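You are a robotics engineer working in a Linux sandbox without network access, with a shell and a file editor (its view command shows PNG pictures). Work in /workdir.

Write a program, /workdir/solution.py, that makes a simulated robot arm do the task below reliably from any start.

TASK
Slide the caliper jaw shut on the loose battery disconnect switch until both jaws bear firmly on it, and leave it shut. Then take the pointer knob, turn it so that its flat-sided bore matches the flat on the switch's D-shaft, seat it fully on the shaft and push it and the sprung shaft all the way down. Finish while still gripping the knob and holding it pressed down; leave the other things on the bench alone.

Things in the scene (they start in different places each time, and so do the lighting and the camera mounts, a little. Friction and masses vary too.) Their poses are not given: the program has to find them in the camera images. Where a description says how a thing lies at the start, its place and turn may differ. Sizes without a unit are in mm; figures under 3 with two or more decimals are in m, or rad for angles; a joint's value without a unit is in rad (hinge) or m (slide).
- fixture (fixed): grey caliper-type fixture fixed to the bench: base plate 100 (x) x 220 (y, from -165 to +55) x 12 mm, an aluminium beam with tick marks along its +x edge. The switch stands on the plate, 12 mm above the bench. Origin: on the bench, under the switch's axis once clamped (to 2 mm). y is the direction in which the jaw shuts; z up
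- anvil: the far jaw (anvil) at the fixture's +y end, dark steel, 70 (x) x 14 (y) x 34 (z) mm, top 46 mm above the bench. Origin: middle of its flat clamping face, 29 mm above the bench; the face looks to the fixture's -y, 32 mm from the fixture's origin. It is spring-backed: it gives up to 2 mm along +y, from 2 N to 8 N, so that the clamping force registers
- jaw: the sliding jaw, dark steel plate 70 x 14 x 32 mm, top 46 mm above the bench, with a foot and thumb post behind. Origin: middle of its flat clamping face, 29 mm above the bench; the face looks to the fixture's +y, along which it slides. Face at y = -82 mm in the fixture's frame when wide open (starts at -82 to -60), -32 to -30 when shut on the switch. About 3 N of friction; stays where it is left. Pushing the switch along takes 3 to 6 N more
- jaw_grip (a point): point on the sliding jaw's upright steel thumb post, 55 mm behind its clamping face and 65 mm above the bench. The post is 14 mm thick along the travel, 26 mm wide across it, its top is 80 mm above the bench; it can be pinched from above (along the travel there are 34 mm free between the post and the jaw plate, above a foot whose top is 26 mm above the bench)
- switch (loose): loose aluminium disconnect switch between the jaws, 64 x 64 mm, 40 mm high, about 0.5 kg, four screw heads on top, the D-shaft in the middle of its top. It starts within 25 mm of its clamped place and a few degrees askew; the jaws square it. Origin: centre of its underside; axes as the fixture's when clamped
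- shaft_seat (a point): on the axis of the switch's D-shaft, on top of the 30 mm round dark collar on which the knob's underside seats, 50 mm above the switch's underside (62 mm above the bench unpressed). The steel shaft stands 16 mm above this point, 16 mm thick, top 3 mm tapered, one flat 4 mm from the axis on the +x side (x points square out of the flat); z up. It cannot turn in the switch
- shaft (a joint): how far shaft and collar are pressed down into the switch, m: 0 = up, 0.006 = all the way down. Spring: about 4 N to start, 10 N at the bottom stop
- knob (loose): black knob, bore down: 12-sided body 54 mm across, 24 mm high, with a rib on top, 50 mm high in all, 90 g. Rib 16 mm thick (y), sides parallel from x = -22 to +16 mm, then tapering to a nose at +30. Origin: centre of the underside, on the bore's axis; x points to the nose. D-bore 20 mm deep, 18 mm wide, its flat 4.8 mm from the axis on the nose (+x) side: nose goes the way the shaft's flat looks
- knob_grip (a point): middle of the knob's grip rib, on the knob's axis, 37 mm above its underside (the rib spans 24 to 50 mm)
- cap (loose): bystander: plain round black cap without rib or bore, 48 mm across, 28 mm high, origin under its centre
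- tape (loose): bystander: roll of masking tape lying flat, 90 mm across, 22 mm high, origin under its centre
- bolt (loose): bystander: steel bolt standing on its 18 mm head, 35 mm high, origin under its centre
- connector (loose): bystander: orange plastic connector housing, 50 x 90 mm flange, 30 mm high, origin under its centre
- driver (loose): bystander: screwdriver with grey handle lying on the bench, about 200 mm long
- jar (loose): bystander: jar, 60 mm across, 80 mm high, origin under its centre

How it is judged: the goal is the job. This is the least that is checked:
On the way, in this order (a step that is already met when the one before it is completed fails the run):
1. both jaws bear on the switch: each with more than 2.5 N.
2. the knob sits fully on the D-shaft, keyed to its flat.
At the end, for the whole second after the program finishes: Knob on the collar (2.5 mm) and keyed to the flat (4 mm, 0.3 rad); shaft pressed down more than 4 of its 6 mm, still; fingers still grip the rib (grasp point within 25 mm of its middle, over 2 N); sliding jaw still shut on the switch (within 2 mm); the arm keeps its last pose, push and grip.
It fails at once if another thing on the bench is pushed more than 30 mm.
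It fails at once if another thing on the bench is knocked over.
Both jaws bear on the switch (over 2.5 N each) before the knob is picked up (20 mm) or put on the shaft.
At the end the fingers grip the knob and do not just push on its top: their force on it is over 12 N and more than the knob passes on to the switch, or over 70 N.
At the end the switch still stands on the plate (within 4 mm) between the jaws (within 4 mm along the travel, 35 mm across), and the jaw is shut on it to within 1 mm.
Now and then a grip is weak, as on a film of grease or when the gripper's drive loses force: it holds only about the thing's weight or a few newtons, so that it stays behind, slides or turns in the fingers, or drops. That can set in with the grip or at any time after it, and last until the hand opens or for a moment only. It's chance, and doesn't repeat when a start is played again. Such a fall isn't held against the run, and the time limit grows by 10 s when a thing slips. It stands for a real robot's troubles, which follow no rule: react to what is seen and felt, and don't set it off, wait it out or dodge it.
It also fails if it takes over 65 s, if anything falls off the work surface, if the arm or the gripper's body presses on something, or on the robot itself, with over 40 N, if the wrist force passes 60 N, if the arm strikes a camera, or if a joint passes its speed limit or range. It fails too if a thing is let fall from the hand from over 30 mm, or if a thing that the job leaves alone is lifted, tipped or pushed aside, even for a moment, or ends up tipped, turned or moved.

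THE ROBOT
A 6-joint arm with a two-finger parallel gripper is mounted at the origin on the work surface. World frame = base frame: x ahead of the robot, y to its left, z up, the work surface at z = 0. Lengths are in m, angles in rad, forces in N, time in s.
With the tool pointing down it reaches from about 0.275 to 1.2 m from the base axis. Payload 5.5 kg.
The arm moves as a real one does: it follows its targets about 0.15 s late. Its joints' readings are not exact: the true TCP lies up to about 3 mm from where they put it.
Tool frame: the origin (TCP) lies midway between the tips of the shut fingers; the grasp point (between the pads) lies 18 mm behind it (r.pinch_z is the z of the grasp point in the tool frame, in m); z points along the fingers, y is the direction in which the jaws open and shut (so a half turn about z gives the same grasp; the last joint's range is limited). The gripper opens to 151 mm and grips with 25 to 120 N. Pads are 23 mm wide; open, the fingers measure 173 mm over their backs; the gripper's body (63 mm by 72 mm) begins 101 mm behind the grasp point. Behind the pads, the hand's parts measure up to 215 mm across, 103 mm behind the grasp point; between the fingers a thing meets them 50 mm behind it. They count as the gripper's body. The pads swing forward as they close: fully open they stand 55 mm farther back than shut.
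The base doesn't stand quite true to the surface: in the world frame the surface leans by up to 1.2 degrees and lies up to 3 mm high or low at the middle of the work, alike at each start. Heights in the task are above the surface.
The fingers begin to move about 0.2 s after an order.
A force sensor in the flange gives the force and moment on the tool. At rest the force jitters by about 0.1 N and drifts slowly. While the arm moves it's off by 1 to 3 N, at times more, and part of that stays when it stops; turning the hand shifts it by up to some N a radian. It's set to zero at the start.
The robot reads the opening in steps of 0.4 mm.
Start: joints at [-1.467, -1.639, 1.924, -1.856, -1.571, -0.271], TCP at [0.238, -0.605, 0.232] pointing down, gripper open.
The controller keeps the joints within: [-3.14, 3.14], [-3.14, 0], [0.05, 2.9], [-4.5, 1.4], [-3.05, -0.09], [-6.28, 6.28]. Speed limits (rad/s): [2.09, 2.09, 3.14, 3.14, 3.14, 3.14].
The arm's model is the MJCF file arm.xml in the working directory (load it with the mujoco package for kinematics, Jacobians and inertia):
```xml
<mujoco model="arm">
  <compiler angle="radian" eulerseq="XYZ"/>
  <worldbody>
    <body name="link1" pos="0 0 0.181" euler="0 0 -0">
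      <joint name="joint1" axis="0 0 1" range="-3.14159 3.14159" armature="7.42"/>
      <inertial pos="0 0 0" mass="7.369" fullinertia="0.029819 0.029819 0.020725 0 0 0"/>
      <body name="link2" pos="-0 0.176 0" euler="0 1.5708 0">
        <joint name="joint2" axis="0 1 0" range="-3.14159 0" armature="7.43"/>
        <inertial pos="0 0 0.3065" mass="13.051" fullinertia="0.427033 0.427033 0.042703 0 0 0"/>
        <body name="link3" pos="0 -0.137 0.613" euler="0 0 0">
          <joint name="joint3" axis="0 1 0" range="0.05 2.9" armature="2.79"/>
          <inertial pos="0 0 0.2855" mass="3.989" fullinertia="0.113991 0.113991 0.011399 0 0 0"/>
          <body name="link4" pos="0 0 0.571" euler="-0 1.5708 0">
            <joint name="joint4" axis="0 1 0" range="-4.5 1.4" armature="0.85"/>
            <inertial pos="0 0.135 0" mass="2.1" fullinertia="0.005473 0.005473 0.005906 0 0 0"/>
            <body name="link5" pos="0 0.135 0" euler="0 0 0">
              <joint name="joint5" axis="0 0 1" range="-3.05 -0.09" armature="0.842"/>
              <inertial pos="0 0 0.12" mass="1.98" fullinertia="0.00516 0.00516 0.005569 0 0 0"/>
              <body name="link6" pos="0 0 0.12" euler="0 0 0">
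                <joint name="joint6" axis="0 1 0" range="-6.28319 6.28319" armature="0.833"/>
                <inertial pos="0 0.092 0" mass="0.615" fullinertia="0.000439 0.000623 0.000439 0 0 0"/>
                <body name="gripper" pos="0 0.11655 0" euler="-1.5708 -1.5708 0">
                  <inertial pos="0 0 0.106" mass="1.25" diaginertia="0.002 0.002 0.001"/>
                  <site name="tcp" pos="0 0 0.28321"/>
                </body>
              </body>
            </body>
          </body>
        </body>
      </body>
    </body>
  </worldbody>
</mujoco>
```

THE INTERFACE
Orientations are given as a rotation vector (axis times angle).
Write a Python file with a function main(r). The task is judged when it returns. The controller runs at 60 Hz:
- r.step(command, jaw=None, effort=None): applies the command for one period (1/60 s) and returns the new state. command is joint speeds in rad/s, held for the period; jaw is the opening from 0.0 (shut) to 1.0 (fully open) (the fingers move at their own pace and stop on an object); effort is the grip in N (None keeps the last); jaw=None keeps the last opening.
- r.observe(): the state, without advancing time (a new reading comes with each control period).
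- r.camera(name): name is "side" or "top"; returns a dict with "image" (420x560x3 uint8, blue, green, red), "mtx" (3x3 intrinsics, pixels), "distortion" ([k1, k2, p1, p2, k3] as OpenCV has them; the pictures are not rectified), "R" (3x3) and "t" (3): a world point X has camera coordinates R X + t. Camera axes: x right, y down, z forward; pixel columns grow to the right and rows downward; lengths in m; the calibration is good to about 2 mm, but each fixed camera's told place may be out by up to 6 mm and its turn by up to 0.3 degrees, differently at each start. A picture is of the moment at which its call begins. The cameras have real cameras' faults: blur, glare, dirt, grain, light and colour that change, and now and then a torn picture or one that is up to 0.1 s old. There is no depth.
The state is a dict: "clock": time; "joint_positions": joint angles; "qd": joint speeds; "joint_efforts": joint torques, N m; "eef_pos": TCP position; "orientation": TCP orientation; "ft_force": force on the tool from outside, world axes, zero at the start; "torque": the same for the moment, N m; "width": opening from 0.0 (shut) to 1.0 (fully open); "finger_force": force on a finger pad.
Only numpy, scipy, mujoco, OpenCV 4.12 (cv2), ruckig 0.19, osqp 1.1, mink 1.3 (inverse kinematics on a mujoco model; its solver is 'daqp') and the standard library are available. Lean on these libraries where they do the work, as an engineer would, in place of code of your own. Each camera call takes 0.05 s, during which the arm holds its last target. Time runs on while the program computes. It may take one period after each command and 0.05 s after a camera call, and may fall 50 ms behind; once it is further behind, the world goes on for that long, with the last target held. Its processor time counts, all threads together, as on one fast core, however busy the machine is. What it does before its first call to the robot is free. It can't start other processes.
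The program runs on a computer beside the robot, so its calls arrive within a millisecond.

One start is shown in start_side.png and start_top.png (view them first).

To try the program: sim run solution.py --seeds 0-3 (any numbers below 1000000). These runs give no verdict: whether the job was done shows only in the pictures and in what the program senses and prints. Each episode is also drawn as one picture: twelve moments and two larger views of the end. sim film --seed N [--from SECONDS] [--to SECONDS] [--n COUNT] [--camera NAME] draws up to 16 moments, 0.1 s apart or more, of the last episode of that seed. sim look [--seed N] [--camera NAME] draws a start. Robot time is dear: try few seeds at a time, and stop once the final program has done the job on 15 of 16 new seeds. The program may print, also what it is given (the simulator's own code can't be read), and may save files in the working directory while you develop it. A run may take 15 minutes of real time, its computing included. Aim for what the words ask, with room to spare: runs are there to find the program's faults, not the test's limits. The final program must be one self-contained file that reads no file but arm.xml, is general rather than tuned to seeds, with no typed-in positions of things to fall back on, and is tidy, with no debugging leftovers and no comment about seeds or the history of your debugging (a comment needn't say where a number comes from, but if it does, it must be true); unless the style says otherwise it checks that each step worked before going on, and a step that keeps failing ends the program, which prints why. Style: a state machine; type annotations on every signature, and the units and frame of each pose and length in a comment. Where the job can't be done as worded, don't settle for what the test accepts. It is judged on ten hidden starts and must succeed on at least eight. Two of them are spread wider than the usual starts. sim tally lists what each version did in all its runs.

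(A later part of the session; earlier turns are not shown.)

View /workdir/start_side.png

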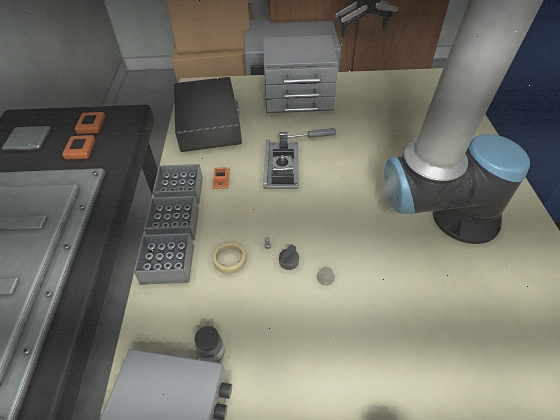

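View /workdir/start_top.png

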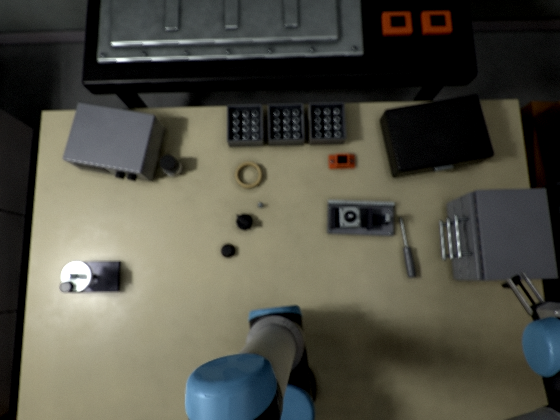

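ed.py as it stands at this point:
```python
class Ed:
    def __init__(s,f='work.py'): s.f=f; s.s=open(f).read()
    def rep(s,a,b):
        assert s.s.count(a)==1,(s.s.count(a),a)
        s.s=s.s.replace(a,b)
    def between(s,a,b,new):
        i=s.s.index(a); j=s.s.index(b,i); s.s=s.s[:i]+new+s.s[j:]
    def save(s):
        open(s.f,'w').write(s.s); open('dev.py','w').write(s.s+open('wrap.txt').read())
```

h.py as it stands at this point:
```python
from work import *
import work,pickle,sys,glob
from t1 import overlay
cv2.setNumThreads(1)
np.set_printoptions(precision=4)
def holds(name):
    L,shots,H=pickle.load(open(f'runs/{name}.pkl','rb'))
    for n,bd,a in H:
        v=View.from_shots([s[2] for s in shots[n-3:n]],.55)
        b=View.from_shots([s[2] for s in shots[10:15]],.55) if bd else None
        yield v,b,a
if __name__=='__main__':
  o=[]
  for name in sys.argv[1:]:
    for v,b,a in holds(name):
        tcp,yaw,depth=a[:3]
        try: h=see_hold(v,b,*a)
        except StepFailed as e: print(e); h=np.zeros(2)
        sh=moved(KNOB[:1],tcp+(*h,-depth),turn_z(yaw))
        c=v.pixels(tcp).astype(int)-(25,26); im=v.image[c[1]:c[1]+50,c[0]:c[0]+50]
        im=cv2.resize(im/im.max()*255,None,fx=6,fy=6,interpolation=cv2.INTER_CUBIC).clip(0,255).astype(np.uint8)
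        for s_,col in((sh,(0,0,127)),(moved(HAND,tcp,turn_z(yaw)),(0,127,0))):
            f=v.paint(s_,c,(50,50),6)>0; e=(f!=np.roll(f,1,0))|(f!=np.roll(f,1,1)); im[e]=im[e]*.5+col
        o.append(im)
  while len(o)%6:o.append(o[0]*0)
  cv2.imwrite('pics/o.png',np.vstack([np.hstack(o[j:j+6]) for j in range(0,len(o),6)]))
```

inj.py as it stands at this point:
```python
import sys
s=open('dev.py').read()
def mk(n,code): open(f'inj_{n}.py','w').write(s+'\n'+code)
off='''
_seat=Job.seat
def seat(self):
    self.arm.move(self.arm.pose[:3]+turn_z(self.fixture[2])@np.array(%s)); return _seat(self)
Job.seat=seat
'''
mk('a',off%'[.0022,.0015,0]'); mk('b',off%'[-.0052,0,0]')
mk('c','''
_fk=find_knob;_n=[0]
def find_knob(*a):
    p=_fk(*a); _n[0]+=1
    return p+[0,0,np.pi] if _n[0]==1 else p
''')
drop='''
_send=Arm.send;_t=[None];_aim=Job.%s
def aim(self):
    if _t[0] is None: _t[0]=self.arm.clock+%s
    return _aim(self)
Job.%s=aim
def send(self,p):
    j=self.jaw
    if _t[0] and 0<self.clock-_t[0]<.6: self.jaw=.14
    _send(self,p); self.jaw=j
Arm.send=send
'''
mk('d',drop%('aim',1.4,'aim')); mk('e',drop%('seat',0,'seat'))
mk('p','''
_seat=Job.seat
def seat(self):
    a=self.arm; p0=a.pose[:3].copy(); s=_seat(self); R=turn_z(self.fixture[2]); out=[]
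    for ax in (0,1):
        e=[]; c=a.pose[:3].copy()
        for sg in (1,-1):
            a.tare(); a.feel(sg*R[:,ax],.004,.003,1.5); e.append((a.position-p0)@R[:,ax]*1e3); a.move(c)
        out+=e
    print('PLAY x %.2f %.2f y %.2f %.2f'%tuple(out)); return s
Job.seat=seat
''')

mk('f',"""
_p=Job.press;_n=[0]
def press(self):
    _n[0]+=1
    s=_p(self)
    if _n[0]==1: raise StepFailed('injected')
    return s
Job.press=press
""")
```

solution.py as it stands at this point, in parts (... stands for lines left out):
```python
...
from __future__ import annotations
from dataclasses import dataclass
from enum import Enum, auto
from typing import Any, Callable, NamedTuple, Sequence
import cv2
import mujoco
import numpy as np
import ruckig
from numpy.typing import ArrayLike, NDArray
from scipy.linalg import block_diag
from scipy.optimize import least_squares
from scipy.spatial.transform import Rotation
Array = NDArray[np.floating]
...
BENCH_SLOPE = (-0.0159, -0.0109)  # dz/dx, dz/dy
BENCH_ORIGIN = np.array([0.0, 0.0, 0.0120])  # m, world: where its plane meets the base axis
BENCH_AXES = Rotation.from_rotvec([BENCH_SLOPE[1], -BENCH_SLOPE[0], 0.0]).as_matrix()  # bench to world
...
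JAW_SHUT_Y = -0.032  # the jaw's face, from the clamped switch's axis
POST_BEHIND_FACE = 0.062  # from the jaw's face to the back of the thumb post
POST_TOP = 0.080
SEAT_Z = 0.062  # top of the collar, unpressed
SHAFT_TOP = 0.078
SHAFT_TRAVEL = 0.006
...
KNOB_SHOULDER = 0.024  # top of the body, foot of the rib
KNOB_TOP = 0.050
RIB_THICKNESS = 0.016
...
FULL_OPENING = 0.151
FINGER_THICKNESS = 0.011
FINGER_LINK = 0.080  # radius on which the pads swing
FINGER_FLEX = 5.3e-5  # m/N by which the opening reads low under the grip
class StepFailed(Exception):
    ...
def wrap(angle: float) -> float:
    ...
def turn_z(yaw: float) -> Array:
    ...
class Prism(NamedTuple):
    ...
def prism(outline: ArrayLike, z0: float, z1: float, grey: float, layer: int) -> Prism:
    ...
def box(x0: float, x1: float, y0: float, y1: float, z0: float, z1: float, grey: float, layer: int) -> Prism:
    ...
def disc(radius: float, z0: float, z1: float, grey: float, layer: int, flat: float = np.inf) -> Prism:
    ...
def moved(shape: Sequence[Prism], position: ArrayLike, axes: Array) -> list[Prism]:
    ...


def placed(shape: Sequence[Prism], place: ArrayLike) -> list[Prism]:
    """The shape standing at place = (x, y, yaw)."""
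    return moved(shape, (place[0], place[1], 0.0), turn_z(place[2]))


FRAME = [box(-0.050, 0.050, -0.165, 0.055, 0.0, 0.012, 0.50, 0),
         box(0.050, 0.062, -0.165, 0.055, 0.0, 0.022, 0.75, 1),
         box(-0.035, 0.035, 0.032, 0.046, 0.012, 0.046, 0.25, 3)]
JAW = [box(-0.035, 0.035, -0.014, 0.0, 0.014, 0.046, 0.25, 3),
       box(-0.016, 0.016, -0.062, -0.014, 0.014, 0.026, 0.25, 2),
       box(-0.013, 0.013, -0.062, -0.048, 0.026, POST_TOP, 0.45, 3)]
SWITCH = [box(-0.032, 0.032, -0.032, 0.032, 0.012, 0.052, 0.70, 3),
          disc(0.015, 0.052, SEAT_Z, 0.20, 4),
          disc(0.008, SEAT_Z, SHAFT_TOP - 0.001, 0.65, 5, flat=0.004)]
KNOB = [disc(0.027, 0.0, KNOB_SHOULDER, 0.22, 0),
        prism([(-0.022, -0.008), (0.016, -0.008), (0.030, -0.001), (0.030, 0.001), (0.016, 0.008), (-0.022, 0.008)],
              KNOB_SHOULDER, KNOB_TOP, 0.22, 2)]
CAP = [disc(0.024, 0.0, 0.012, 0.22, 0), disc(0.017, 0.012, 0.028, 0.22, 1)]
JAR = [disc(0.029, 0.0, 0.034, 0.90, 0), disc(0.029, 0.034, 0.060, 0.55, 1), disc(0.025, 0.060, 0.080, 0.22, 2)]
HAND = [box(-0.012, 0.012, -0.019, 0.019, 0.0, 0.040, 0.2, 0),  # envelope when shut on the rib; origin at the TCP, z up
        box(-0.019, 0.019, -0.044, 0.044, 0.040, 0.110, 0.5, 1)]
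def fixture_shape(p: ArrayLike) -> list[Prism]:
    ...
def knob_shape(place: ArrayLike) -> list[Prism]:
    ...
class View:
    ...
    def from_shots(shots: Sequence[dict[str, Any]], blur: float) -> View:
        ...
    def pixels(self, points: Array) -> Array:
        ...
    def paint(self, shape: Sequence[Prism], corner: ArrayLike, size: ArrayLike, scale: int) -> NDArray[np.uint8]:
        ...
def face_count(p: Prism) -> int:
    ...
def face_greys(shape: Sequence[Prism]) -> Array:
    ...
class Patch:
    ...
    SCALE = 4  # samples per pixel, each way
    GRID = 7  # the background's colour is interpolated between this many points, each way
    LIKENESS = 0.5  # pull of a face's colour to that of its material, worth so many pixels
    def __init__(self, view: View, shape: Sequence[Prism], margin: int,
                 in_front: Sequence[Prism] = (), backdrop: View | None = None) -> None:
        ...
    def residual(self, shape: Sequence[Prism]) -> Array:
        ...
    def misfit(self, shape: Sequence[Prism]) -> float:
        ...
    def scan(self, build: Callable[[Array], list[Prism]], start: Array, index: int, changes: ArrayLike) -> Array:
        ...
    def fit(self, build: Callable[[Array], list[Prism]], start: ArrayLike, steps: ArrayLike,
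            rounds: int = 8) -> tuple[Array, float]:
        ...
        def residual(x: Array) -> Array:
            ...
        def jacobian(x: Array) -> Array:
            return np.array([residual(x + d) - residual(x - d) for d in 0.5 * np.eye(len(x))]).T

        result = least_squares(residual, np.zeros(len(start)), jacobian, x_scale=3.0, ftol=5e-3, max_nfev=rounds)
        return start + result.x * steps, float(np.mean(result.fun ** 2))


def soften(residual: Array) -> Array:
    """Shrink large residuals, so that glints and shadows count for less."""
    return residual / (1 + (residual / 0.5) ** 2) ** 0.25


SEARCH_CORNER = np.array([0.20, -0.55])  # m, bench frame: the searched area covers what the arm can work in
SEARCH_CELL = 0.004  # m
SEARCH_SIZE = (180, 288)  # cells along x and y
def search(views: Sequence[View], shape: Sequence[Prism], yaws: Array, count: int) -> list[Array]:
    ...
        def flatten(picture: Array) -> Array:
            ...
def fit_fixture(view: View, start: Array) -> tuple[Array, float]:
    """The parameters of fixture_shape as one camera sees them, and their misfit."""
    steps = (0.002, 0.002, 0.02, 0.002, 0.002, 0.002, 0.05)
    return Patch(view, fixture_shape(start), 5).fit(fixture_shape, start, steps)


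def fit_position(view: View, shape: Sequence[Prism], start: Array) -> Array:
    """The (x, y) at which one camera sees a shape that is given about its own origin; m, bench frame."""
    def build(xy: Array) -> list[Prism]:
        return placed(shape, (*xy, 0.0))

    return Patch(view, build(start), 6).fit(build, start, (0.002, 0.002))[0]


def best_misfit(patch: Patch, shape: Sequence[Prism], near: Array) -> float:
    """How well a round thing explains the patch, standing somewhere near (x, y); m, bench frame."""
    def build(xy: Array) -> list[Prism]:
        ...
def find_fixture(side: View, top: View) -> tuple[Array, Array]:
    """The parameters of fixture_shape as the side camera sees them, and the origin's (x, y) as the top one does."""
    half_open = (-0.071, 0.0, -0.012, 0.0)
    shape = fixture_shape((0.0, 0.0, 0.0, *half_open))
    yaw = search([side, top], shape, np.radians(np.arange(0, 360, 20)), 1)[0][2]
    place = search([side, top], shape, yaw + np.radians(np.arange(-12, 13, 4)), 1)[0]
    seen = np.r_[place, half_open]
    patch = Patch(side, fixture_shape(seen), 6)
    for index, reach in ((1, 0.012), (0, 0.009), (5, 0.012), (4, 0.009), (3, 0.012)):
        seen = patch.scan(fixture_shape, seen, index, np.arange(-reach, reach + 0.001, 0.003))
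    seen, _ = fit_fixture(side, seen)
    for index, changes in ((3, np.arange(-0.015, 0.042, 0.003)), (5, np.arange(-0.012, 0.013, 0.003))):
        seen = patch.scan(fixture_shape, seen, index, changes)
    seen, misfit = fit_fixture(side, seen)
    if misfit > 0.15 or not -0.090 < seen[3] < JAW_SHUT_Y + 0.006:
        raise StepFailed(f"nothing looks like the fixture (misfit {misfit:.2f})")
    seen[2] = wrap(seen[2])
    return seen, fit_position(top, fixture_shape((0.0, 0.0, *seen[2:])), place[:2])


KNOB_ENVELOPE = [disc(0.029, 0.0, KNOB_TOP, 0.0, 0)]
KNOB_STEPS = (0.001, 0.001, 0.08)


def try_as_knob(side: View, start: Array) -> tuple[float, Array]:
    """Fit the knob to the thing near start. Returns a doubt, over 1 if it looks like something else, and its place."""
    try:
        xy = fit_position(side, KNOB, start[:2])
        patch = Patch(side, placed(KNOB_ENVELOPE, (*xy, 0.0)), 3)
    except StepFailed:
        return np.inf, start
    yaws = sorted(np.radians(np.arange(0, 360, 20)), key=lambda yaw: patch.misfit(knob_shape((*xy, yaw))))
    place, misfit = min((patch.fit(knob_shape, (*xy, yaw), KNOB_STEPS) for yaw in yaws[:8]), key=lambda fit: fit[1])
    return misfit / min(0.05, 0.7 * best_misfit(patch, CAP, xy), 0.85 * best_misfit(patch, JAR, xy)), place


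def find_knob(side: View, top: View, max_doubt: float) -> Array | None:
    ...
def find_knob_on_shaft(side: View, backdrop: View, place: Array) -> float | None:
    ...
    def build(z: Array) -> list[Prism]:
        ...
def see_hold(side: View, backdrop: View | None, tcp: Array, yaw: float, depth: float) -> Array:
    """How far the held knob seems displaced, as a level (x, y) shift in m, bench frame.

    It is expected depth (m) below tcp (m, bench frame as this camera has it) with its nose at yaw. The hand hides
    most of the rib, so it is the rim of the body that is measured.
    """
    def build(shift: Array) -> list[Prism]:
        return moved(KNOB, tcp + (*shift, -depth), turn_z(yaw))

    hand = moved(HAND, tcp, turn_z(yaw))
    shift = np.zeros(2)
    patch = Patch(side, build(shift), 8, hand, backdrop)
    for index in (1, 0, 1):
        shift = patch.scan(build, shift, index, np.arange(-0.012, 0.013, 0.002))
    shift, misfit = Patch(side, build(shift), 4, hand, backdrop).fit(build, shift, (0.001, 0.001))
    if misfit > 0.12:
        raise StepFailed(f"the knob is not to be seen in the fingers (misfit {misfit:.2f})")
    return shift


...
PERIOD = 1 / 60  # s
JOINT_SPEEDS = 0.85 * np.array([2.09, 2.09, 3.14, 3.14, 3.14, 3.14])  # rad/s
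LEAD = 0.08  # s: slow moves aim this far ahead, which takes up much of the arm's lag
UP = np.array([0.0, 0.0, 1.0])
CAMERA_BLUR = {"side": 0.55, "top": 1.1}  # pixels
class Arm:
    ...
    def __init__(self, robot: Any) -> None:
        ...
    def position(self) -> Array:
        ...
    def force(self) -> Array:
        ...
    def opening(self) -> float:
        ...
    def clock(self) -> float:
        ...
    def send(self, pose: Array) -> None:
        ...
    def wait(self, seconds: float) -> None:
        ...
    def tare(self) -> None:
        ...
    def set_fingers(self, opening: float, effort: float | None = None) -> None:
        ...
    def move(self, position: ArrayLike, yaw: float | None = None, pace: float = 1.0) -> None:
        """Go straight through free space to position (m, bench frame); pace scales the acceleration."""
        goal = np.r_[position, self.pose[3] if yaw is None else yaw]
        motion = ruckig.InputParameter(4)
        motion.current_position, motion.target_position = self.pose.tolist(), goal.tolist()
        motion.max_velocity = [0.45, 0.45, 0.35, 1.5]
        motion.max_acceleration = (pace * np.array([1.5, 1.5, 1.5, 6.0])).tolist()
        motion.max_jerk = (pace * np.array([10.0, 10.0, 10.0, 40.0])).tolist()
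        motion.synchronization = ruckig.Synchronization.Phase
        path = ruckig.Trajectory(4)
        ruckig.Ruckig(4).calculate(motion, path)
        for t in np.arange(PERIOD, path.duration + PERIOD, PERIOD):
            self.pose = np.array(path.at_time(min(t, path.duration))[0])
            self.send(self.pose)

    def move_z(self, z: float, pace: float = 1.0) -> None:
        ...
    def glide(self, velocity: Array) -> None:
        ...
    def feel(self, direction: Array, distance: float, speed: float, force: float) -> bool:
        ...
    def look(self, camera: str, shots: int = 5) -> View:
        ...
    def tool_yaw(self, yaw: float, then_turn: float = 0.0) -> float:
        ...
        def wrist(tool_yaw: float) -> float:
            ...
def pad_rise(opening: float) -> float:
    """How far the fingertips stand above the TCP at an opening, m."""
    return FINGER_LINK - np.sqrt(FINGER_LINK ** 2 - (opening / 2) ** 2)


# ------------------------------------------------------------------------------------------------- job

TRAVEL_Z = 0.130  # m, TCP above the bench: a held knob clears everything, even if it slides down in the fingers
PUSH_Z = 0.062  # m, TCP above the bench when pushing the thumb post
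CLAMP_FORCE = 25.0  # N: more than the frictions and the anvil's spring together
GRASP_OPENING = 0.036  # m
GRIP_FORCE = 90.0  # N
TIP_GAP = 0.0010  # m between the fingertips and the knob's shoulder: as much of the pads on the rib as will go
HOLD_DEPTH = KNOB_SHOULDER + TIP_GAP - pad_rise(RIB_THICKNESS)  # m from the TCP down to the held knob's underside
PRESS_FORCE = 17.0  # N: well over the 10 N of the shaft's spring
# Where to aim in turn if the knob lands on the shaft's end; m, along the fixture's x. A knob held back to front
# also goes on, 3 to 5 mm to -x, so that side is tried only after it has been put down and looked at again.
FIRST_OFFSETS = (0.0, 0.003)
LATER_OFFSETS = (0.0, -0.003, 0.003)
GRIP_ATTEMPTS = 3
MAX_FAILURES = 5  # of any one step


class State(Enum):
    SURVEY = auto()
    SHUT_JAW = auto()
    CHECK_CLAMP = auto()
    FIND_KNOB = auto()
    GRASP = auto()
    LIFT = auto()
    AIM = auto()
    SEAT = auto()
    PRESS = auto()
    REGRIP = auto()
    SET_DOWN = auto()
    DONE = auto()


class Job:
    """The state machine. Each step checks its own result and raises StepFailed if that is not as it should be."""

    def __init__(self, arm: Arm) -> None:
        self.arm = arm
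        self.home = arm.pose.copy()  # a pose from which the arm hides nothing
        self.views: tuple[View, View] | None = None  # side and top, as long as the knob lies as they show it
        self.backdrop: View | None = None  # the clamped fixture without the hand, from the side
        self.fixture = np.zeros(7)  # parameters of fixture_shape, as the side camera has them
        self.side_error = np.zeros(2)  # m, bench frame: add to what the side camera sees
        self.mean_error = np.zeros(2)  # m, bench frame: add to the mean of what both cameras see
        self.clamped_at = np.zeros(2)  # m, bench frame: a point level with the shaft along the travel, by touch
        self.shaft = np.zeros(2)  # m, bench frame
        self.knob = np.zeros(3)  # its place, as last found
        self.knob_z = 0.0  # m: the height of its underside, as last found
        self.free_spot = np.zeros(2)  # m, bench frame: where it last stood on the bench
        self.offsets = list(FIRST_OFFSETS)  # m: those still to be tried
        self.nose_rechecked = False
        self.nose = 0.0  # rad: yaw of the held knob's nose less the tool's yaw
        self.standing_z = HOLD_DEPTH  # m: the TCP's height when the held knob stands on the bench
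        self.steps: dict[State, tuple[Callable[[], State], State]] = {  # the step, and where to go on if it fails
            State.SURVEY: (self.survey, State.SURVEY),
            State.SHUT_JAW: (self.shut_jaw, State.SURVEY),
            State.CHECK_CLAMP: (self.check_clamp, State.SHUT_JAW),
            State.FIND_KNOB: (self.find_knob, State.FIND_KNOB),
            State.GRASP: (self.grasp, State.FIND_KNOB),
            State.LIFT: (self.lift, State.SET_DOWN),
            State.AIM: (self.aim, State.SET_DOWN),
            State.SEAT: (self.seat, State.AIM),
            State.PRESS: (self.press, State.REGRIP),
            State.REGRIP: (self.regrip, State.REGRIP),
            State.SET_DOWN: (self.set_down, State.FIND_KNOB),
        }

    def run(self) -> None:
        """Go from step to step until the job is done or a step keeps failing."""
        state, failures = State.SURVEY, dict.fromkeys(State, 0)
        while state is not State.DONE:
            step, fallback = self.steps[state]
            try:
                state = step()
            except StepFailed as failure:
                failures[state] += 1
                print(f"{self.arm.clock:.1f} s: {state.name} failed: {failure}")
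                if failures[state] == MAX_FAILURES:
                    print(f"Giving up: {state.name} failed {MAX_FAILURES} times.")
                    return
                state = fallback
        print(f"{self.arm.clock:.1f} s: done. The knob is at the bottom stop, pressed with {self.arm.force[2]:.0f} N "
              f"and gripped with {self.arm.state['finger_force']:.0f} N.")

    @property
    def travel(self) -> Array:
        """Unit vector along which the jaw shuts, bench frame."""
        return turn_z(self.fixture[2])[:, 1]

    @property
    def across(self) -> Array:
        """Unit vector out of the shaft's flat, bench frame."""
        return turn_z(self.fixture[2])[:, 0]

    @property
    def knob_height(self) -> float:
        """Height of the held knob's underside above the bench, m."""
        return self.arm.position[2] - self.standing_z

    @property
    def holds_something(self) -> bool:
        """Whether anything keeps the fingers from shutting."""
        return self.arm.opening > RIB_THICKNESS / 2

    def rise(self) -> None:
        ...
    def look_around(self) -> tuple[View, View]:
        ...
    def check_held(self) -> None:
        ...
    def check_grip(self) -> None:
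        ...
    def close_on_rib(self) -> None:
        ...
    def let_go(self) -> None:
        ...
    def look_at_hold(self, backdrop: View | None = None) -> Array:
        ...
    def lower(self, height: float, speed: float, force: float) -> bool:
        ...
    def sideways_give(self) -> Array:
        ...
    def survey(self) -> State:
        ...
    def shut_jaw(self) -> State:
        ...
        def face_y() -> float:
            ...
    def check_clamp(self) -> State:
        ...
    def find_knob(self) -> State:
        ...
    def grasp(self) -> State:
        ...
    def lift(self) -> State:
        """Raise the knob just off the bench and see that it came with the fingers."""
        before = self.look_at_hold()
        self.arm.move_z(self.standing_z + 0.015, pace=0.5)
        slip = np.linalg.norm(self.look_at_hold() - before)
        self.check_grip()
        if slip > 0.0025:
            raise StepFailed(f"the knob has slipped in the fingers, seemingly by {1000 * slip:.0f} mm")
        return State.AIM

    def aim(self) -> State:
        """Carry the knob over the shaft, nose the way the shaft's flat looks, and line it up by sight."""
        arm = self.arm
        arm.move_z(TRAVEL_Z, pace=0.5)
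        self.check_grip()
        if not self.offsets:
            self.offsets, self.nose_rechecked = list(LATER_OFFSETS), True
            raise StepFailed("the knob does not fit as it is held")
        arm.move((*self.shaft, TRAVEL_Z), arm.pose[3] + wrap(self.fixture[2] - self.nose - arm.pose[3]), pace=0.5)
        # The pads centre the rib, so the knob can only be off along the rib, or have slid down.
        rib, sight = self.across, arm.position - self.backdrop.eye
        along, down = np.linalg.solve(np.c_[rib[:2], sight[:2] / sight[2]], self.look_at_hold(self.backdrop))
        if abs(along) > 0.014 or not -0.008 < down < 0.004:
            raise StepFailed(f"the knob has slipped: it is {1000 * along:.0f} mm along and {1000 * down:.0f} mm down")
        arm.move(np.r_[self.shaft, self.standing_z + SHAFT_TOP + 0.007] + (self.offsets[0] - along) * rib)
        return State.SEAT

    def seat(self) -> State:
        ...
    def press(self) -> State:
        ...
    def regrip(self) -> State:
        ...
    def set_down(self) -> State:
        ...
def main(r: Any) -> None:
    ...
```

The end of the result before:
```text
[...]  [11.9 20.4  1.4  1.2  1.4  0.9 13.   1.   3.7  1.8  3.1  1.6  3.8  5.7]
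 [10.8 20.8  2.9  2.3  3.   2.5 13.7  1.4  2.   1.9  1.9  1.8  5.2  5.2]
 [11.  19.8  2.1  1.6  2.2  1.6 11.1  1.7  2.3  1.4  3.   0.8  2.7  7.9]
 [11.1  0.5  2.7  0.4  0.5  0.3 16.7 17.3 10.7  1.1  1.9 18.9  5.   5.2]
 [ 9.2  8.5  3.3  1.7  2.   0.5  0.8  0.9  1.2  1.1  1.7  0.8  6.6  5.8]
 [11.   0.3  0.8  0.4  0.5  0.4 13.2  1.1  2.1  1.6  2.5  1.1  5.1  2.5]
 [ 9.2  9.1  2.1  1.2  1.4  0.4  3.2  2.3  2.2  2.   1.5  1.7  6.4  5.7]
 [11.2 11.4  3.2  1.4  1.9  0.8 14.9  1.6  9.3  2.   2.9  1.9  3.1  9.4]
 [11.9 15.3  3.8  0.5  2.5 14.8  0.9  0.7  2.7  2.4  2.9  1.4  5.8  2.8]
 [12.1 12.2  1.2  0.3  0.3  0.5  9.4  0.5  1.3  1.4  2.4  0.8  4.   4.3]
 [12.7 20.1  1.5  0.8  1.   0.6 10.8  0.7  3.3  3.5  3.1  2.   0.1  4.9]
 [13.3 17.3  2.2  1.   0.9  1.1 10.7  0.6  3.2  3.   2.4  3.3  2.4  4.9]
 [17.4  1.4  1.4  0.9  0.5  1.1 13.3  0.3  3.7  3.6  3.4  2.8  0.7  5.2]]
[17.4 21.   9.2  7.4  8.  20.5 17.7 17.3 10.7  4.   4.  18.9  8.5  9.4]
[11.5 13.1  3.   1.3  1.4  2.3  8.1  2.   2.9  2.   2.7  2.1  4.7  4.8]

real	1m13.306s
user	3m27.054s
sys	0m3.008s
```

```bash
cd /workdir; cp work.py work_old.py; python - <<'E'
from ed import *
e=Ed()
e.rep("def soften(",'''class StiffPatch(Patch):
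    """A patch with little freedom in its colours: less exact, but not led astray by a poor start."""
    GRID = 3
    LIKENESS = 50.0


def soften(''')
e.rep("    return Patch(view, build(start), 6).fit(build, start, (0.002, 0.002))[0]",
'''    patch = StiffPatch(view, build(start), 7)
    for index in (1, 0):
        start = patch.scan(build, start, index, np.arange(-0.012, 0.013, 0.003))
    start, _ = patch.fit(build, start, (0.002, 0.002))
    return Patch(view, build(start), 4).fit(build, start, (0.001, 0.001))[0]''')
e.rep('''        xy = fit_position(side, KNOB, start[:2])
        patch =''','''        rough = StiffPatch(side, knob_shape(start), 7)
        shifts, turns = np.arange(-0.012, 0.013, 0.003), np.radians(np.arange(0, 360, 20))
        for index, changes in ((1, shifts), (0, shifts), (2, turns), (1, shifts)):
            start = rough.scan(knob_shape, start, index, changes)
        xy = rough.fit(knob_shape, start, KNOB_STEPS)[0][:2]
        patch =''')
e.rep("sorted(np.radians(np.arange(0, 360, 20)), key","sorted(turns, key")
e.rep("yaws[:8]","yaws[:6]")
e.save()
E
cat > t12.py <<'E'
from h import *
from multiprocessing import Pool
work.print=lambda *a:None
def alt(side,backdrop,tcp,yaw,depth):
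    build=lambda s:moved(KNOB, tcp + (*s, -depth), turn_z(yaw)); hand=moved(HAND,tcp,turn_z(yaw)); s=np.zeros(2)
    p=StiffPatch(side,build(s),8,hand,backdrop)
    for i in (1,0,1): s=p.scan(build,s,i,np.arange(-.012,.013,.002))
    return Patch(side,build(s),4,hand,backdrop).fit(build,s,(.001,.001))[0]
def one(f):
    R=[]
    for v,b,(tcp,yaw,depth) in holds(f[5:-4]):
        r=[b is not None]
        ref=see_hold(v,b,tcp,yaw,depth)
        for fn in (see_hold,alt):
            e=[]
            for o in ((0,0),(.005,.003),(-.005,.003),(.003,-.005),(-.004,-.004)):
                try:e.append(np.linalg.norm(fn(v,b,tcp+(*o,0),yaw,depth)+o-ref))
                except StepFailed: e.append(.099)
            r.append(max(e)*1e3)
        R.append(r)
    return R
with Pool(4) as P: R=np.array(sum(P.map(one,[f for f in glob.glob('runs/*') if not f.startswith('runs/77')],1),[]))
for k in (0,1):
    Q=R[R[:,0]==k]; print(k,len(Q),np.sort(Q[:,1])[-8:].round(1),np.sort(Q[:,2])[-8:].round(1),np.median(Q,0))
E
export OMP_NUM_THREADS=1 OPENBLAS_NUM_THREADS=1; python t12.py; python stress.py
```

```text
0 55 [12.4 12.6 12.9 14.9 14.9 15.1 15.1 17.2] [1.1 1.2 1.2 2.3 3.  4.1 4.5 5.5] [0.     0.5231 0.4079]
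1 31 [1.2 1.4 1.6 1.7 1.9 2.  6.5 7.6] [1.8 1.8 1.9 2.1 2.2 2.6 3.1 3.2] [1.     0.9462 1.111 ]
ata/g0.pkl m0.047 doubt 0.76 nose 2.5 n1 | 0.75 2.3 | 0.75 2.3 | 0.79 2.1
ata/g1.pkl m0.041 doubt 0.68 nose 2.6 n1 | 0.67 2.6 | 0.75 2.0 | 0.81 1.8
ta/g10.pkl m0.024 doubt 0.60 nose 1.4 n1 | 0.72 1.6 | 0.65 1.0 BAD [-0.    -0.     0.     0.    -0.    -0.    -0.003] [ 0.001 -0.   ] [-0.     0.    -0.249] | 0.71 1.6
ta/g11.pkl m0.036 doubt 0.62 nose 2.0 n1 | 0.65 1.9 | 0.65 2.0 | 0.64 2.0
ata/g2.pkl m0.036 doubt 0.65 nose 2.1 n1 | 0.65 2.0 | 0.65 2.4 | 0.69 1.8
ata/g3.pkl m0.032 doubt 0.44 nose 2.8 n1 | 0.49 2.7 | 0.49 2.8 | 0.47 3.1
ata/g4.pkl m0.048 doubt 0.66 nose 2.2 n1 | 0.64 2.4 | 0.69 2.4 | 0.69 3.6
ata/g5.pkl m0.040 doubt 0.51 nose 3.1 n1 | 0.51 2.8 | 0.49 3.2 | 0.52 2.6
ata/g6.pkl m0.047 doubt 0.65 nose 3.2 n1 | 0.67 2.9 | 0.65 2.9 | 0.69 2.3
ata/g7.pkl m0.052 doubt 0.59 nose 2.6 n1 | 0.59 2.7 | 0.64 2.7 | 0.59 2.8
ata/g8.pkl m0.036 doubt 0.53 nose 2.6 n1 | 0.52 3.1 | 0.53 3.0 | 0.52 3.0
ata/g9.pkl m0.028 doubt 0.64 nose 4.4 n1 | 0.65 3.8 | 0.67 4.0 | 0.68 3.9
676463.pkl m0.048 doubt 0.51 nose 2.4 n1 | 0.51 2.4 | 0.53 2.4 | 0.62 2.5
048587.pkl m0.037 doubt 0.53 nose 3.4 n1 | 0.53 3.3 | 0.54 3.4 | 0.53 3.7
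291997.pkl m0.060 doubt 0.72 nose 5.4 n1 | 0.72 5.0 | 0.93 3.1 | 0.73 4.3
554771.pkl m0.041 doubt 0.68 nose 1.8 n1 | 0.72 1.8 | 0.69 2.0 | 0.75 1.9
004383.pkl m0.063 doubt 0.66 nose 4.8 n1 | 0.65 3.8 | 0.79 2.6 | 0.66 7.1
344570.pkl m0.045 doubt 0.66 nose 3.7 n1 | 0.68 3.5 | 0.75 3.5 | 0.71 3.6
366105.pkl m0.041 doubt 0.57 nose 2.3 n1 | 0.58 2.3 | 0.60 2.7 | 0.58 3.0
026759.pkl m0.034 doubt 0.45 nose 3.0 n1 | 0.47 2.5 | 0.47 2.6 | 0.46 2.7
036234.pkl m0.061 doubt 0.47 nose 3.9 n1 | 0.53 3.3 | 0.52 3.6 | 0.53 3.4
670159.pkl m0.053 doubt 0.37 nose 4.9 n1 | 0.37 5.0 | 0.39 4.4 | 0.40 5.7
278897.pkl m0.025 doubt 0.67 nose 3.2 n1 | 0.68 3.0 | 0.71 2.9 | 0.74 3.3
406638.pkl m0.049 doubt 0.55 nose 1.5 n1 | 0.56 1.5 | 0.65 1.6 | 0.57 1.5
410367.pkl m0.054 doubt 0.67 nose 2.2 n1 | 0.66 2.1 | 0.68 2.4 | 0.71 1.9
601554.pkl m0.046 doubt 0.77 nose 4.4 n1 | 0.78 4.5 | 0.78 5.8 | 0.79 4.8
185019.pkl m0.024 doubt 0.62 nose 1.6 n1 | 0.64 1.5 | 0.66 1.5 | 0.68 1.6
702726.pkl m0.065 doubt 0.59 nose 2.1 n1 | 0.58 1.9 | 0.58 1.8 | 0.69 1.6
```

```bash
cd /workdir; python - <<'E'
from ed import *
e=Ed()
e.rep("patch = Patch(side, build(shift), 8, hand, backdrop)","patch = StiffPatch(side, build(shift), 8, hand, backdrop)")
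e.rep("""        slip = np.linalg.norm(self.look_at_hold() - before)
        self.check_grip()
        if slip > 0.0025:
            raise StepFailed(f"the knob has slipped in the fingers, seemingly by {1000 * slip:.0f} mm")
""","""        shift = self.look_at_hold() - before
        self.check_grip()
        down = shift @ self.drop_shift / (self.drop_shift @ self.drop_shift)
        print("DBG lift", down)
        if down > 0.006:
            raise StepFailed(f"the knob has slid {1000 * down:.0f} mm down in the fingers")
""")
e.rep("""        rib, sight = self.across, arm.position - self.backdrop.eye
        along, down = np.linalg.solve(np.c_[rib[:2], sight[:2] / sight[2]], self.look_at_hold(self.backdrop))""",
"""        rib = self.across
        along, down = np.linalg.solve(np.c_[rib[:2], self.drop_shift], self.look_at_hold(self.backdrop))""")
e.rep("    @property\n    def holds_something",'''    @property
    def drop_shift(self) -> Array:
        """The level (x, y) shift that the side camera sees per unit that the held knob slides down; bench frame."""
        sight = self.arm.position - self.backdrop.eye
        return sight[:2] / sight[2]

    @property
    def holds_something''')
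e.rep("FRAME = [box(","# Each thing in its own frame, m. The fixture's FRAME is plate, beam and anvil; the JAW has its origin under its face.\nFRAME = [box(")
e.rep("KNOB_ENVELOPE = [disc(0.029, 0.0, KNOB_TOP, 0.0, 0)]\nKNOB_STEPS = (0.001, 0.001, 0.08)","KNOB_ENVELOPE = [disc(0.029, 0.0, KNOB_TOP, 0.0, 0)]  # m, knob frame: the room it takes at any yaw\nKNOB_STEPS = (0.001, 0.001, 0.08)  # m, m, rad")
e.rep("    half_open = (-0.071, 0.0, -0.012, 0.0)","    half_open = (-0.071, 0.0, -0.012, 0.0)  # fixture frame: jaw and switch in the middle of where they may start")
e.rep("    steps = (0.002, 0.002, 0.02, 0.002, 0.002, 0.002, 0.05)","    steps = (0.002, 0.002, 0.02, 0.002, 0.002, 0.002, 0.05)  # m and rad")
e.rep("        motion.max_velocity = [0.45, 0.45, 0.35, 1.5]","        motion.max_velocity = [0.45, 0.45, 0.35, 1.5]  # m/s for x, y, z and rad/s for the yaw")
e.save()
E
python inj.py; sim run inj_f.py --seeds 27-27 | grep -v -e 'DBG stop' -e printed -e misfit -e rest -e 'DBG fix' -e 'DBG shaft'
grep -v 'print(.DBG' work.py > solution.py; awk 'length>120{print FILENAME": "FNR}' solution.py; sed -n 205,470p solution.py
```

```text
seed 27: ran (31.5 s, 1.43 s of it while the program computed)
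  peaks (forces smoothed over 0.04 s; joint_speed as a share of its limit): {'wrist_N': 34.43, 'joint_speed': 0.7}
    LOG runs/1952230556.pkl
    DBG SURVEY 0.0
    DBG SHUT_JAW 0.0
    DBG CHECK_CLAMP 9.86
    DBG clamp [ 0.469  -0.1704 -0.1204 -0.0287 -0.0029  0.0024  0.0081]
    DBG FIND_KNOB 10.06
    DBG kn (0.5082383387300179, array([0.6218, 0.346 , 3.8867]))
    DBG nose 2.4022267009964957
    DBG knob [0.6224 0.3411 3.887 ] 0.0
    DBG GRASP 10.06
    DBG shoulder True -0.00019791170282231277
    DBG LIFT 16.65
    DBG hold [0.0014 0.0026] 0.025300135998909217
    DBG hold [0.0013 0.002 ] 0.021998325735077696
    DBG lift -0.0011755450076848153
    DBG AIM 17.77
    DBG hold [-0.0059  0.0019] 0.027536617282895644
    DBG aim -0.006014027562083955 0.0010472676144047167
    DBG SEAT 21.77
    DBG seat False 0.06581591919063326 [ 0.      0.0001 -0.0192] [ 0.2587  0.3426 -0.5286]
    DBG PRESS 23.85
    DBG press 0.056656565357714656 [-0.9385  1.0163 16.3013] [ 0.0066 -0.0002  0.0811]
    26.5 s: PRESS failed: injected
    DBG REGRIP 26.52
    DBG PRESS 28.02
    DBG press 0.05775615834857291 [-1.0151  1.3012 16.0573] [0.0061 0.0001 0.0822]
    30.2 s: done. The knob is at the bottom stop, pressed with 16 N and gripped with 96 N.
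seed 27 drawn, picture: /workdir/pics/film_43_27.png
1 run
        points = view.pixels(np.concatenate([p.corners.reshape(-1, 3) for p in shape]))
        self.view = view
        self.corner = np.maximum(points.min(0).astype(int) - margin, 0)
        self.size = np.minimum(points.max(0).astype(int) + margin + 2, view.image.shape[1::-1]) - self.corner
        if self.size.min() < 2 * margin:
            raise StepFailed("what is looked for is outside the picture")
        (u, v), (w, h) = self.corner, self.size
        covered = (view.paint(shape, self.corner, self.size, 1) > 0).astype(np.uint8)
        self.mask = cv2.dilate(covered, cv2.getStructuringElement(cv2.MORPH_ELLIPSE, (2 * margin + 1,) * 2)) > 0
        self.mask &= view.paint(in_front, self.corner, self.size, 1) == 0
        self.colours = view.image[v:v + h, u:u + w][self.mask].astype(float)
        self.contrast = self.colours.std(0).mean() + 1e-3
        self.cell = np.arange(h * self.SCALE)[:, None] // self.SCALE * w + np.arange(w * self.SCALE) // self.SCALE
        nodes = np.eye(self.GRID ** 2, dtype=np.float32).reshape(self.GRID, self.GRID, -1)
        self.background = cv2.resize(nodes, (int(w), int(h)))[self.mask]
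        self.background_pull = self.LIKENESS * (np.eye(self.GRID ** 2) - 1 / self.GRID ** 2)
        self.haze = np.argwhere(self.mask) / (h, w) - 0.5  # a slope of brightness across the shape
        if backdrop is not None:
            behind = backdrop.image[v:v + h, u:u + w][self.mask]
            self.background = np.c_[self.background, behind.mean(1) - behind.mean()]
            self.background_pull = block_diag(self.background_pull, 0.0)

    def residual(self, shape: Sequence[Prism]) -> Array:
        """What the shape leaves unexplained in each pixel and colour, as a share of the patch's contrast."""
        w, h = self.size
        greys = face_greys(shape)
        count = len(greys) + 1
        faces = self.view.paint(shape, self.corner, self.size, self.SCALE)
        cover = np.bincount((self.cell * count + faces).ravel(), minlength=w * h * count)
        cover = cover.reshape(h, w, count).astype(np.float32) / self.SCALE ** 2
        cover = cv2.GaussianBlur(cover, (0, 0), self.view.blur).reshape(h, w, count)[self.mask]
        basis = np.c_[cover[:, 1:], cover[:, :1] * self.background, (1 - cover[:, :1]) * self.haze]
        alike = greys[:, None] == greys
        pull = block_diag(self.LIKENESS * (np.eye(count - 1) - alike / alike.sum(1)), self.background_pull,
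                          np.eye(2))
        colours = np.linalg.solve(basis.T @ basis + pull + 1e-6 * np.eye(len(pull)), basis.T @ self.colours)
        return (basis @ colours - self.colours).ravel() / self.contrast

    def misfit(self, shape: Sequence[Prism]) -> float:
        """Mean square of the residual with outliers played down: 0 is perfect, about 0.4 explains nothing."""
        return float(np.mean(soften(self.residual(shape)) ** 2))

    def scan(self, build: Callable[[Array], list[Prism]], start: Array, index: int, changes: ArrayLike) -> Array:
        """The best of start with each of the changes made to one parameter; this gets past local minima."""
        return min(start + np.outer(changes, np.eye(len(start))[index]), key=lambda p: self.misfit(build(p)))

    def fit(self, build: Callable[[Array], list[Prism]], start: ArrayLike, steps: ArrayLike,
            rounds: int = 8) -> tuple[Array, float]:
        """The parameters of build that suit best, and their misfit. steps each move it by under a pixel."""
        start, steps = np.asarray(start, float), np.asarray(steps, float)

        def residual(x: Array) -> Array:
            return soften(self.residual(build(start + x * steps)))

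        def jacobian(x: Array) -> Array:
            return np.array([residual(x + d) - residual(x - d) for d in 0.5 * np.eye(len(x))]).T

        result = least_squares(residual, np.zeros(len(start)), jacobian, x_scale=3.0, ftol=5e-3, max_nfev=rounds)
        return start + result.x * steps, float(np.mean(result.fun ** 2))


class StiffPatch(Patch):
    """A patch with little freedom in its colours: less exact, but not led astray by a poor start."""
    GRID = 3
    LIKENESS = 50.0


def soften(residual: Array) -> Array:
    """Shrink large residuals, so that glints and shadows count for less."""
    return residual / (1 + (residual / 0.5) ** 2) ** 0.25


SEARCH_CORNER = np.array([0.20, -0.55])  # m, bench frame: the searched area covers what the arm can work in
SEARCH_CELL = 0.004  # m
SEARCH_SIZE = (180, 288)  # cells along x and y
SEARCH_SLACK = 3  # cells by which each camera may be out


def search(views: Sequence[View], shape: Sequence[Prism], yaws: Array, count: int) -> list[Array]:
    """The count things that correlate best with the shape in all views, laid flat on the bench.

    Each is given as one place per view, because the cameras do not quite agree.
    """
    middle = SEARCH_CORNER + SEARCH_CELL * (np.array(SEARCH_SIZE) // 2)
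    to_bench = np.array([[SEARCH_CELL, 0, SEARCH_CORNER[0]], [0, SEARCH_CELL, SEARCH_CORNER[1]],
                         [0, 0, KNOB_SHOULDER], [0, 0, 1]])
    greys = np.sqrt(np.r_[1.0, face_greys(shape)], dtype=np.float32)
    scores = np.zeros((len(views), len(yaws), *SEARCH_SIZE[::-1]), np.float32)
    for view, view_scores in zip(views, scores):
        def flatten(picture: Array) -> Array:
            return cv2.warpPerspective(picture, view.projection @ to_bench, SEARCH_SIZE,
                                       flags=cv2.INTER_LINEAR | cv2.WARP_INVERSE_MAP, borderMode=cv2.BORDER_REPLICATE)

        scene = flatten(view.image.mean(2))
        for score, yaw in zip(view_scores, yaws):
            template = flatten(greys[view.paint(placed(shape, (*middle, yaw)), (0, 0), view.image.shape[1::-1], 1)])
            mask = cv2.dilate((template < 0.95).astype(np.uint8), np.ones((7, 7), np.uint8))
            u, v, w, h = cv2.boundingRect(mask)
            match = cv2.matchTemplate(scene, cv2.GaussianBlur(template, (0, 0), 1.0)[v:v + h, u:u + w],
                                      cv2.TM_CCOEFF_NORMED, mask=mask[v:v + h, u:u + w])
            u, v = SEARCH_SIZE[0] // 2 - u, SEARCH_SIZE[1] // 2 - v
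            score[v:v + match.shape[0], u:u + match.shape[1]] = np.nan_to_num(match, posinf=0.0, neginf=0.0).clip(0, 1)
    width = 2 * SEARCH_SLACK + 1
    total = maximum_filter(scores, (1, 1, width, width)).sum(0)
    found = []
    for _ in range(count):
        k, v, u = np.unravel_index(total.argmax(), total.shape)
        total[:, max(v - 10, 0):v + 11, max(u - 10, 0):u + 11] = 0
        v, u = max(v - SEARCH_SLACK, 0), max(u - SEARCH_SLACK, 0)
        peaks = [cv2.minMaxLoc(score[v:v + width, u:u + width])[3] for score in scores[:, k]]
        found.append(np.array([(*(SEARCH_CORNER + SEARCH_CELL * np.add(peak, (u, v))), yaws[k]) for peak in peaks]))
    return found


def fit_fixture(view: View, start: Array) -> tuple[Array, float]:
    """The parameters of fixture_shape as one camera sees them, and their misfit."""
    steps = (0.002, 0.002, 0.02, 0.002, 0.002, 0.002, 0.05)  # m and rad
    return Patch(view, fixture_shape(start), 5).fit(fixture_shape, start, steps)


def fit_position(view: View, shape: Sequence[Prism], start: Array) -> Array:
    """The (x, y) at which one camera sees a shape that is given about its own origin; m, bench frame."""
    def build(xy: Array) -> list[Prism]:
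        return placed(shape, (*xy, 0.0))

    patch = StiffPatch(view, build(start), 7)
    for index in (1, 0):
        start = patch.scan(build, start, index, np.arange(-0.012, 0.013, 0.003))
    start, _ = patch.fit(build, start, (0.002, 0.002))
    return Patch(view, build(start), 4).fit(build, start, (0.001, 0.001))[0]


def best_misfit(patch: Patch, shape: Sequence[Prism], near: Array) -> float:
    """How well a round thing explains the patch, standing somewhere near (x, y); m, bench frame."""
    def build(xy: Array) -> list[Prism]:
        return placed(shape, (*xy, 0.0))

    for index, reach in ((1, 0.032), (0, 0.012), (1, 0.008)):
        near = patch.scan(build, near, index, np.arange(-reach, reach + 0.001, 0.004))
    return patch.fit(build, near, (0.001, 0.001))[1]


def find_fixture(side: View, top: View) -> tuple[Array, Array]:
    """The parameters of fixture_shape as the side camera sees them, and the origin's (x, y) as the top one does."""
    half_open = (-0.071, 0.0, -0.012, 0.0)  # fixture frame: jaw and switch in the middle of where they may start
    shape = fixture_shape((0.0, 0.0, 0.0, *half_open))
    yaw = search([side, top], shape, np.radians(np.arange(0, 360, 20)), 1)[0][0, 2]
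    side_start, top_start = search([side, top], shape, yaw + np.radians(np.arange(-12, 13, 4)), 1)[0]
    seen = np.r_[side_start, half_open]
    patch = Patch(side, fixture_shape(seen), 6)
    for index, reach in ((1, 0.012), (0, 0.009), (5, 0.012), (4, 0.009), (3, 0.012)):
        seen = patch.scan(fixture_shape, seen, index, np.arange(-reach, reach + 0.001, 0.003))
    seen, _ = fit_fixture(side, seen)
    for index, changes in ((3, np.arange(-0.015, 0.042, 0.003)), (5, np.arange(-0.012, 0.013, 0.003))):
        seen = patch.scan(fixture_shape, seen, index, changes)
    seen, misfit = fit_fixture(side, seen)
    if misfit > 0.15 or not -0.090 < seen[3] < JAW_SHUT_Y + 0.006:
        raise StepFailed(f"nothing looks like the fixture (misfit {misfit:.2f})")
    seen[2] = wrap(seen[2])
    return seen, fit_position(top, fixture_shape((0.0, 0.0, *seen[2:])), top_start[:2])


KNOB_ENVELOPE = [disc(0.029, 0.0, KNOB_TOP, 0.0, 0)]  # m, knob frame: the room it takes at any yaw
KNOB_STEPS = (0.001, 0.001, 0.08)  # m, m, rad


def try_as_knob(side: View, start: Array) -> tuple[float, Array]:
    """Fit the knob to the thing near start. Returns a doubt, over 1 if it looks like something else, and its place."""
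    try:
        rough = StiffPatch(side, knob_shape(start), 7)
        shifts, turns = np.arange(-0.012, 0.013, 0.003), np.radians(np.arange(0, 360, 20))
        for index, changes in ((1, shifts), (0, shifts), (2, turns), (1, shifts)):
            start = rough.scan(knob_shape, start, index, changes)
        xy = rough.fit(knob_shape, start, KNOB_STEPS)[0][:2]
        patch = Patch(side, placed(KNOB_ENVELOPE, (*xy, 0.0)), 3)
    except StepFailed:
        return np.inf, start
    yaws = sorted(turns, key=lambda yaw: patch.misfit(knob_shape((*xy, yaw))))
    place, misfit = min((patch.fit(knob_shape, (*xy, yaw), KNOB_STEPS) for yaw in yaws[:6]), key=lambda fit: fit[1])
    return misfit / min(0.05, 0.7 * best_misfit(patch, CAP, xy), 0.85 * best_misfit(patch, JAR, xy)), place


def find_knob(side: View, top: View, max_doubt: float) -> Array | None:
    """The place of the knob if it stands upright on the bench, midway between where the two cameras see it."""
    candidates = []
    for side_start, top_start in search([side, top], KNOB, np.zeros(1), 4):
        candidates.append((*try_as_knob(side, side_start), top_start))
        if candidates[-1][0] < 0.8:
            break
    doubt, place, top_start = min(candidates, key=lambda candidate: candidate[0])
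    if doubt > max_doubt:
        return None
    # Both cameras have a say in which end of the rib is the nose; the sharper one counts double.
    top_xy = fit_position(top, knob_shape((0.0, 0.0, place[2])), top_start[:2])
    side_patch = Patch(side, placed(KNOB_ENVELOPE, place), 3)
    top_patch = Patch(top, placed(KNOB_ENVELOPE, (*top_xy, 0.0)), 3)
    options = []
    for turn in (0.0, np.pi):
        from_side, side_misfit = side_patch.fit(knob_shape, place + (0.0, 0.0, turn), KNOB_STEPS)
        from_top, top_misfit = top_patch.fit(knob_shape, (*top_xy, from_side[2]), KNOB_STEPS)
        options.append((side_misfit ** 2 * top_misfit, np.r_[(from_side[:2] + from_top[:2]) / 2, from_side[2]]))
    return min(options, key=lambda option: option[0])[1]


def find_knob_on_shaft(side: View, backdrop: View, place: Array) -> float | None:
    """The height (m) of the knob's underside if it stands on the shaft, which this camera sees at place."""
    def build(z: Array) -> list[Prism]:
        return moved(KNOB, (*place[:2], z[0]), turn_z(place[2]))

    patch = Patch(side, build([SEAT_Z]) + build([SHAFT_TOP]), 3, backdrop=backdrop)
    z = patch.scan(build, np.array([SEAT_Z]), 0, np.arange(0.0, SHAFT_TOP - SEAT_Z + 0.001, 0.002))
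    return z[0] if patch.misfit(build(z)) < min(0.1, 0.7 * patch.misfit([])) else None


def see_hold(side: View, backdrop: View | None, tcp: Array, yaw: float, depth: float) -> Array:
    """How far the held knob seems displaced, as a level (x, y) shift in m, bench frame.

    It is expected depth (m) below tcp (m, bench frame as this camera has it) with its nose at yaw. The hand hides
    most of the rib, so it is the rim of the body that is measured.
    """
    def build(shift: Array) -> list[Prism]:
        return moved(KNOB, tcp + (*shift, -depth), turn_z(yaw))

    hand = moved(HAND, tcp, turn_z(yaw))
    shift = np.zeros(2)
    patch = StiffPatch(side, build(shift), 8, hand, backdrop)
    for index in (1, 0, 1):
        shift = patch.scan(build, shift, index, np.arange(-0.012, 0.013, 0.002))
    shift, misfit = Patch(side, build(shift), 4, hand, backdrop).fit(build, shift, (0.001, 0.001))
    if misfit > 0.12:
        raise StepFailed(f"the knob is not to be seen in the fingers (misfit {misfit:.2f})")
    return shift


# ------------------------------------------------------------------------------------------------- arm

PERIOD = 1 / 60  # s
JOINT_SPEEDS = 0.85 * np.array([2.09, 2.09, 3.14, 3.14, 3.14, 3.14])  # rad/s
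LEAD = 0.08  # s: slow moves aim this far ahead, which takes up much of the arm's lag
UP = np.array([0.0, 0.0, 1.0])
CAMERA_BLUR = {"side": 0.55, "top": 1.1}  # pixels


class Arm:
    """Moves the tool in the bench frame, fingers down, and reads its senses."""

    def __init__(self, robot: Any) -> None:
        self.model = mujoco.MjModel.from_xml_path("arm.xml")
        self.data = mujoco.MjData(self.model)
        self.robot = robot
        self.state = robot.observe()
        self.joints = np.array(self.state["joint_positions"])  # rad: the controller's target
        axes = BENCH_AXES.T @ Rotation.from_rotvec(self.state["orientation"]).as_matrix()
        self.pose = np.r_[self.position, np.arctan2(axes[1, 0], axes[0, 0])]  # the commanded pose; yaw is unwrapped
        self.zero = np.zeros(3)  # N, world frame
        self.jaw: float | None = None  # share of the full opening
        self.effort: float | None = None  # N

    @property
    def position(self) -> Array:
        """Measured TCP position; m, bench frame."""
        return BENCH_AXES.T @ (self.state["eef_pos"] - BENCH_ORIGIN)

    @property
    def force(self) -> Array:
        """Force on the tool since the last tare; N, bench frame."""
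```

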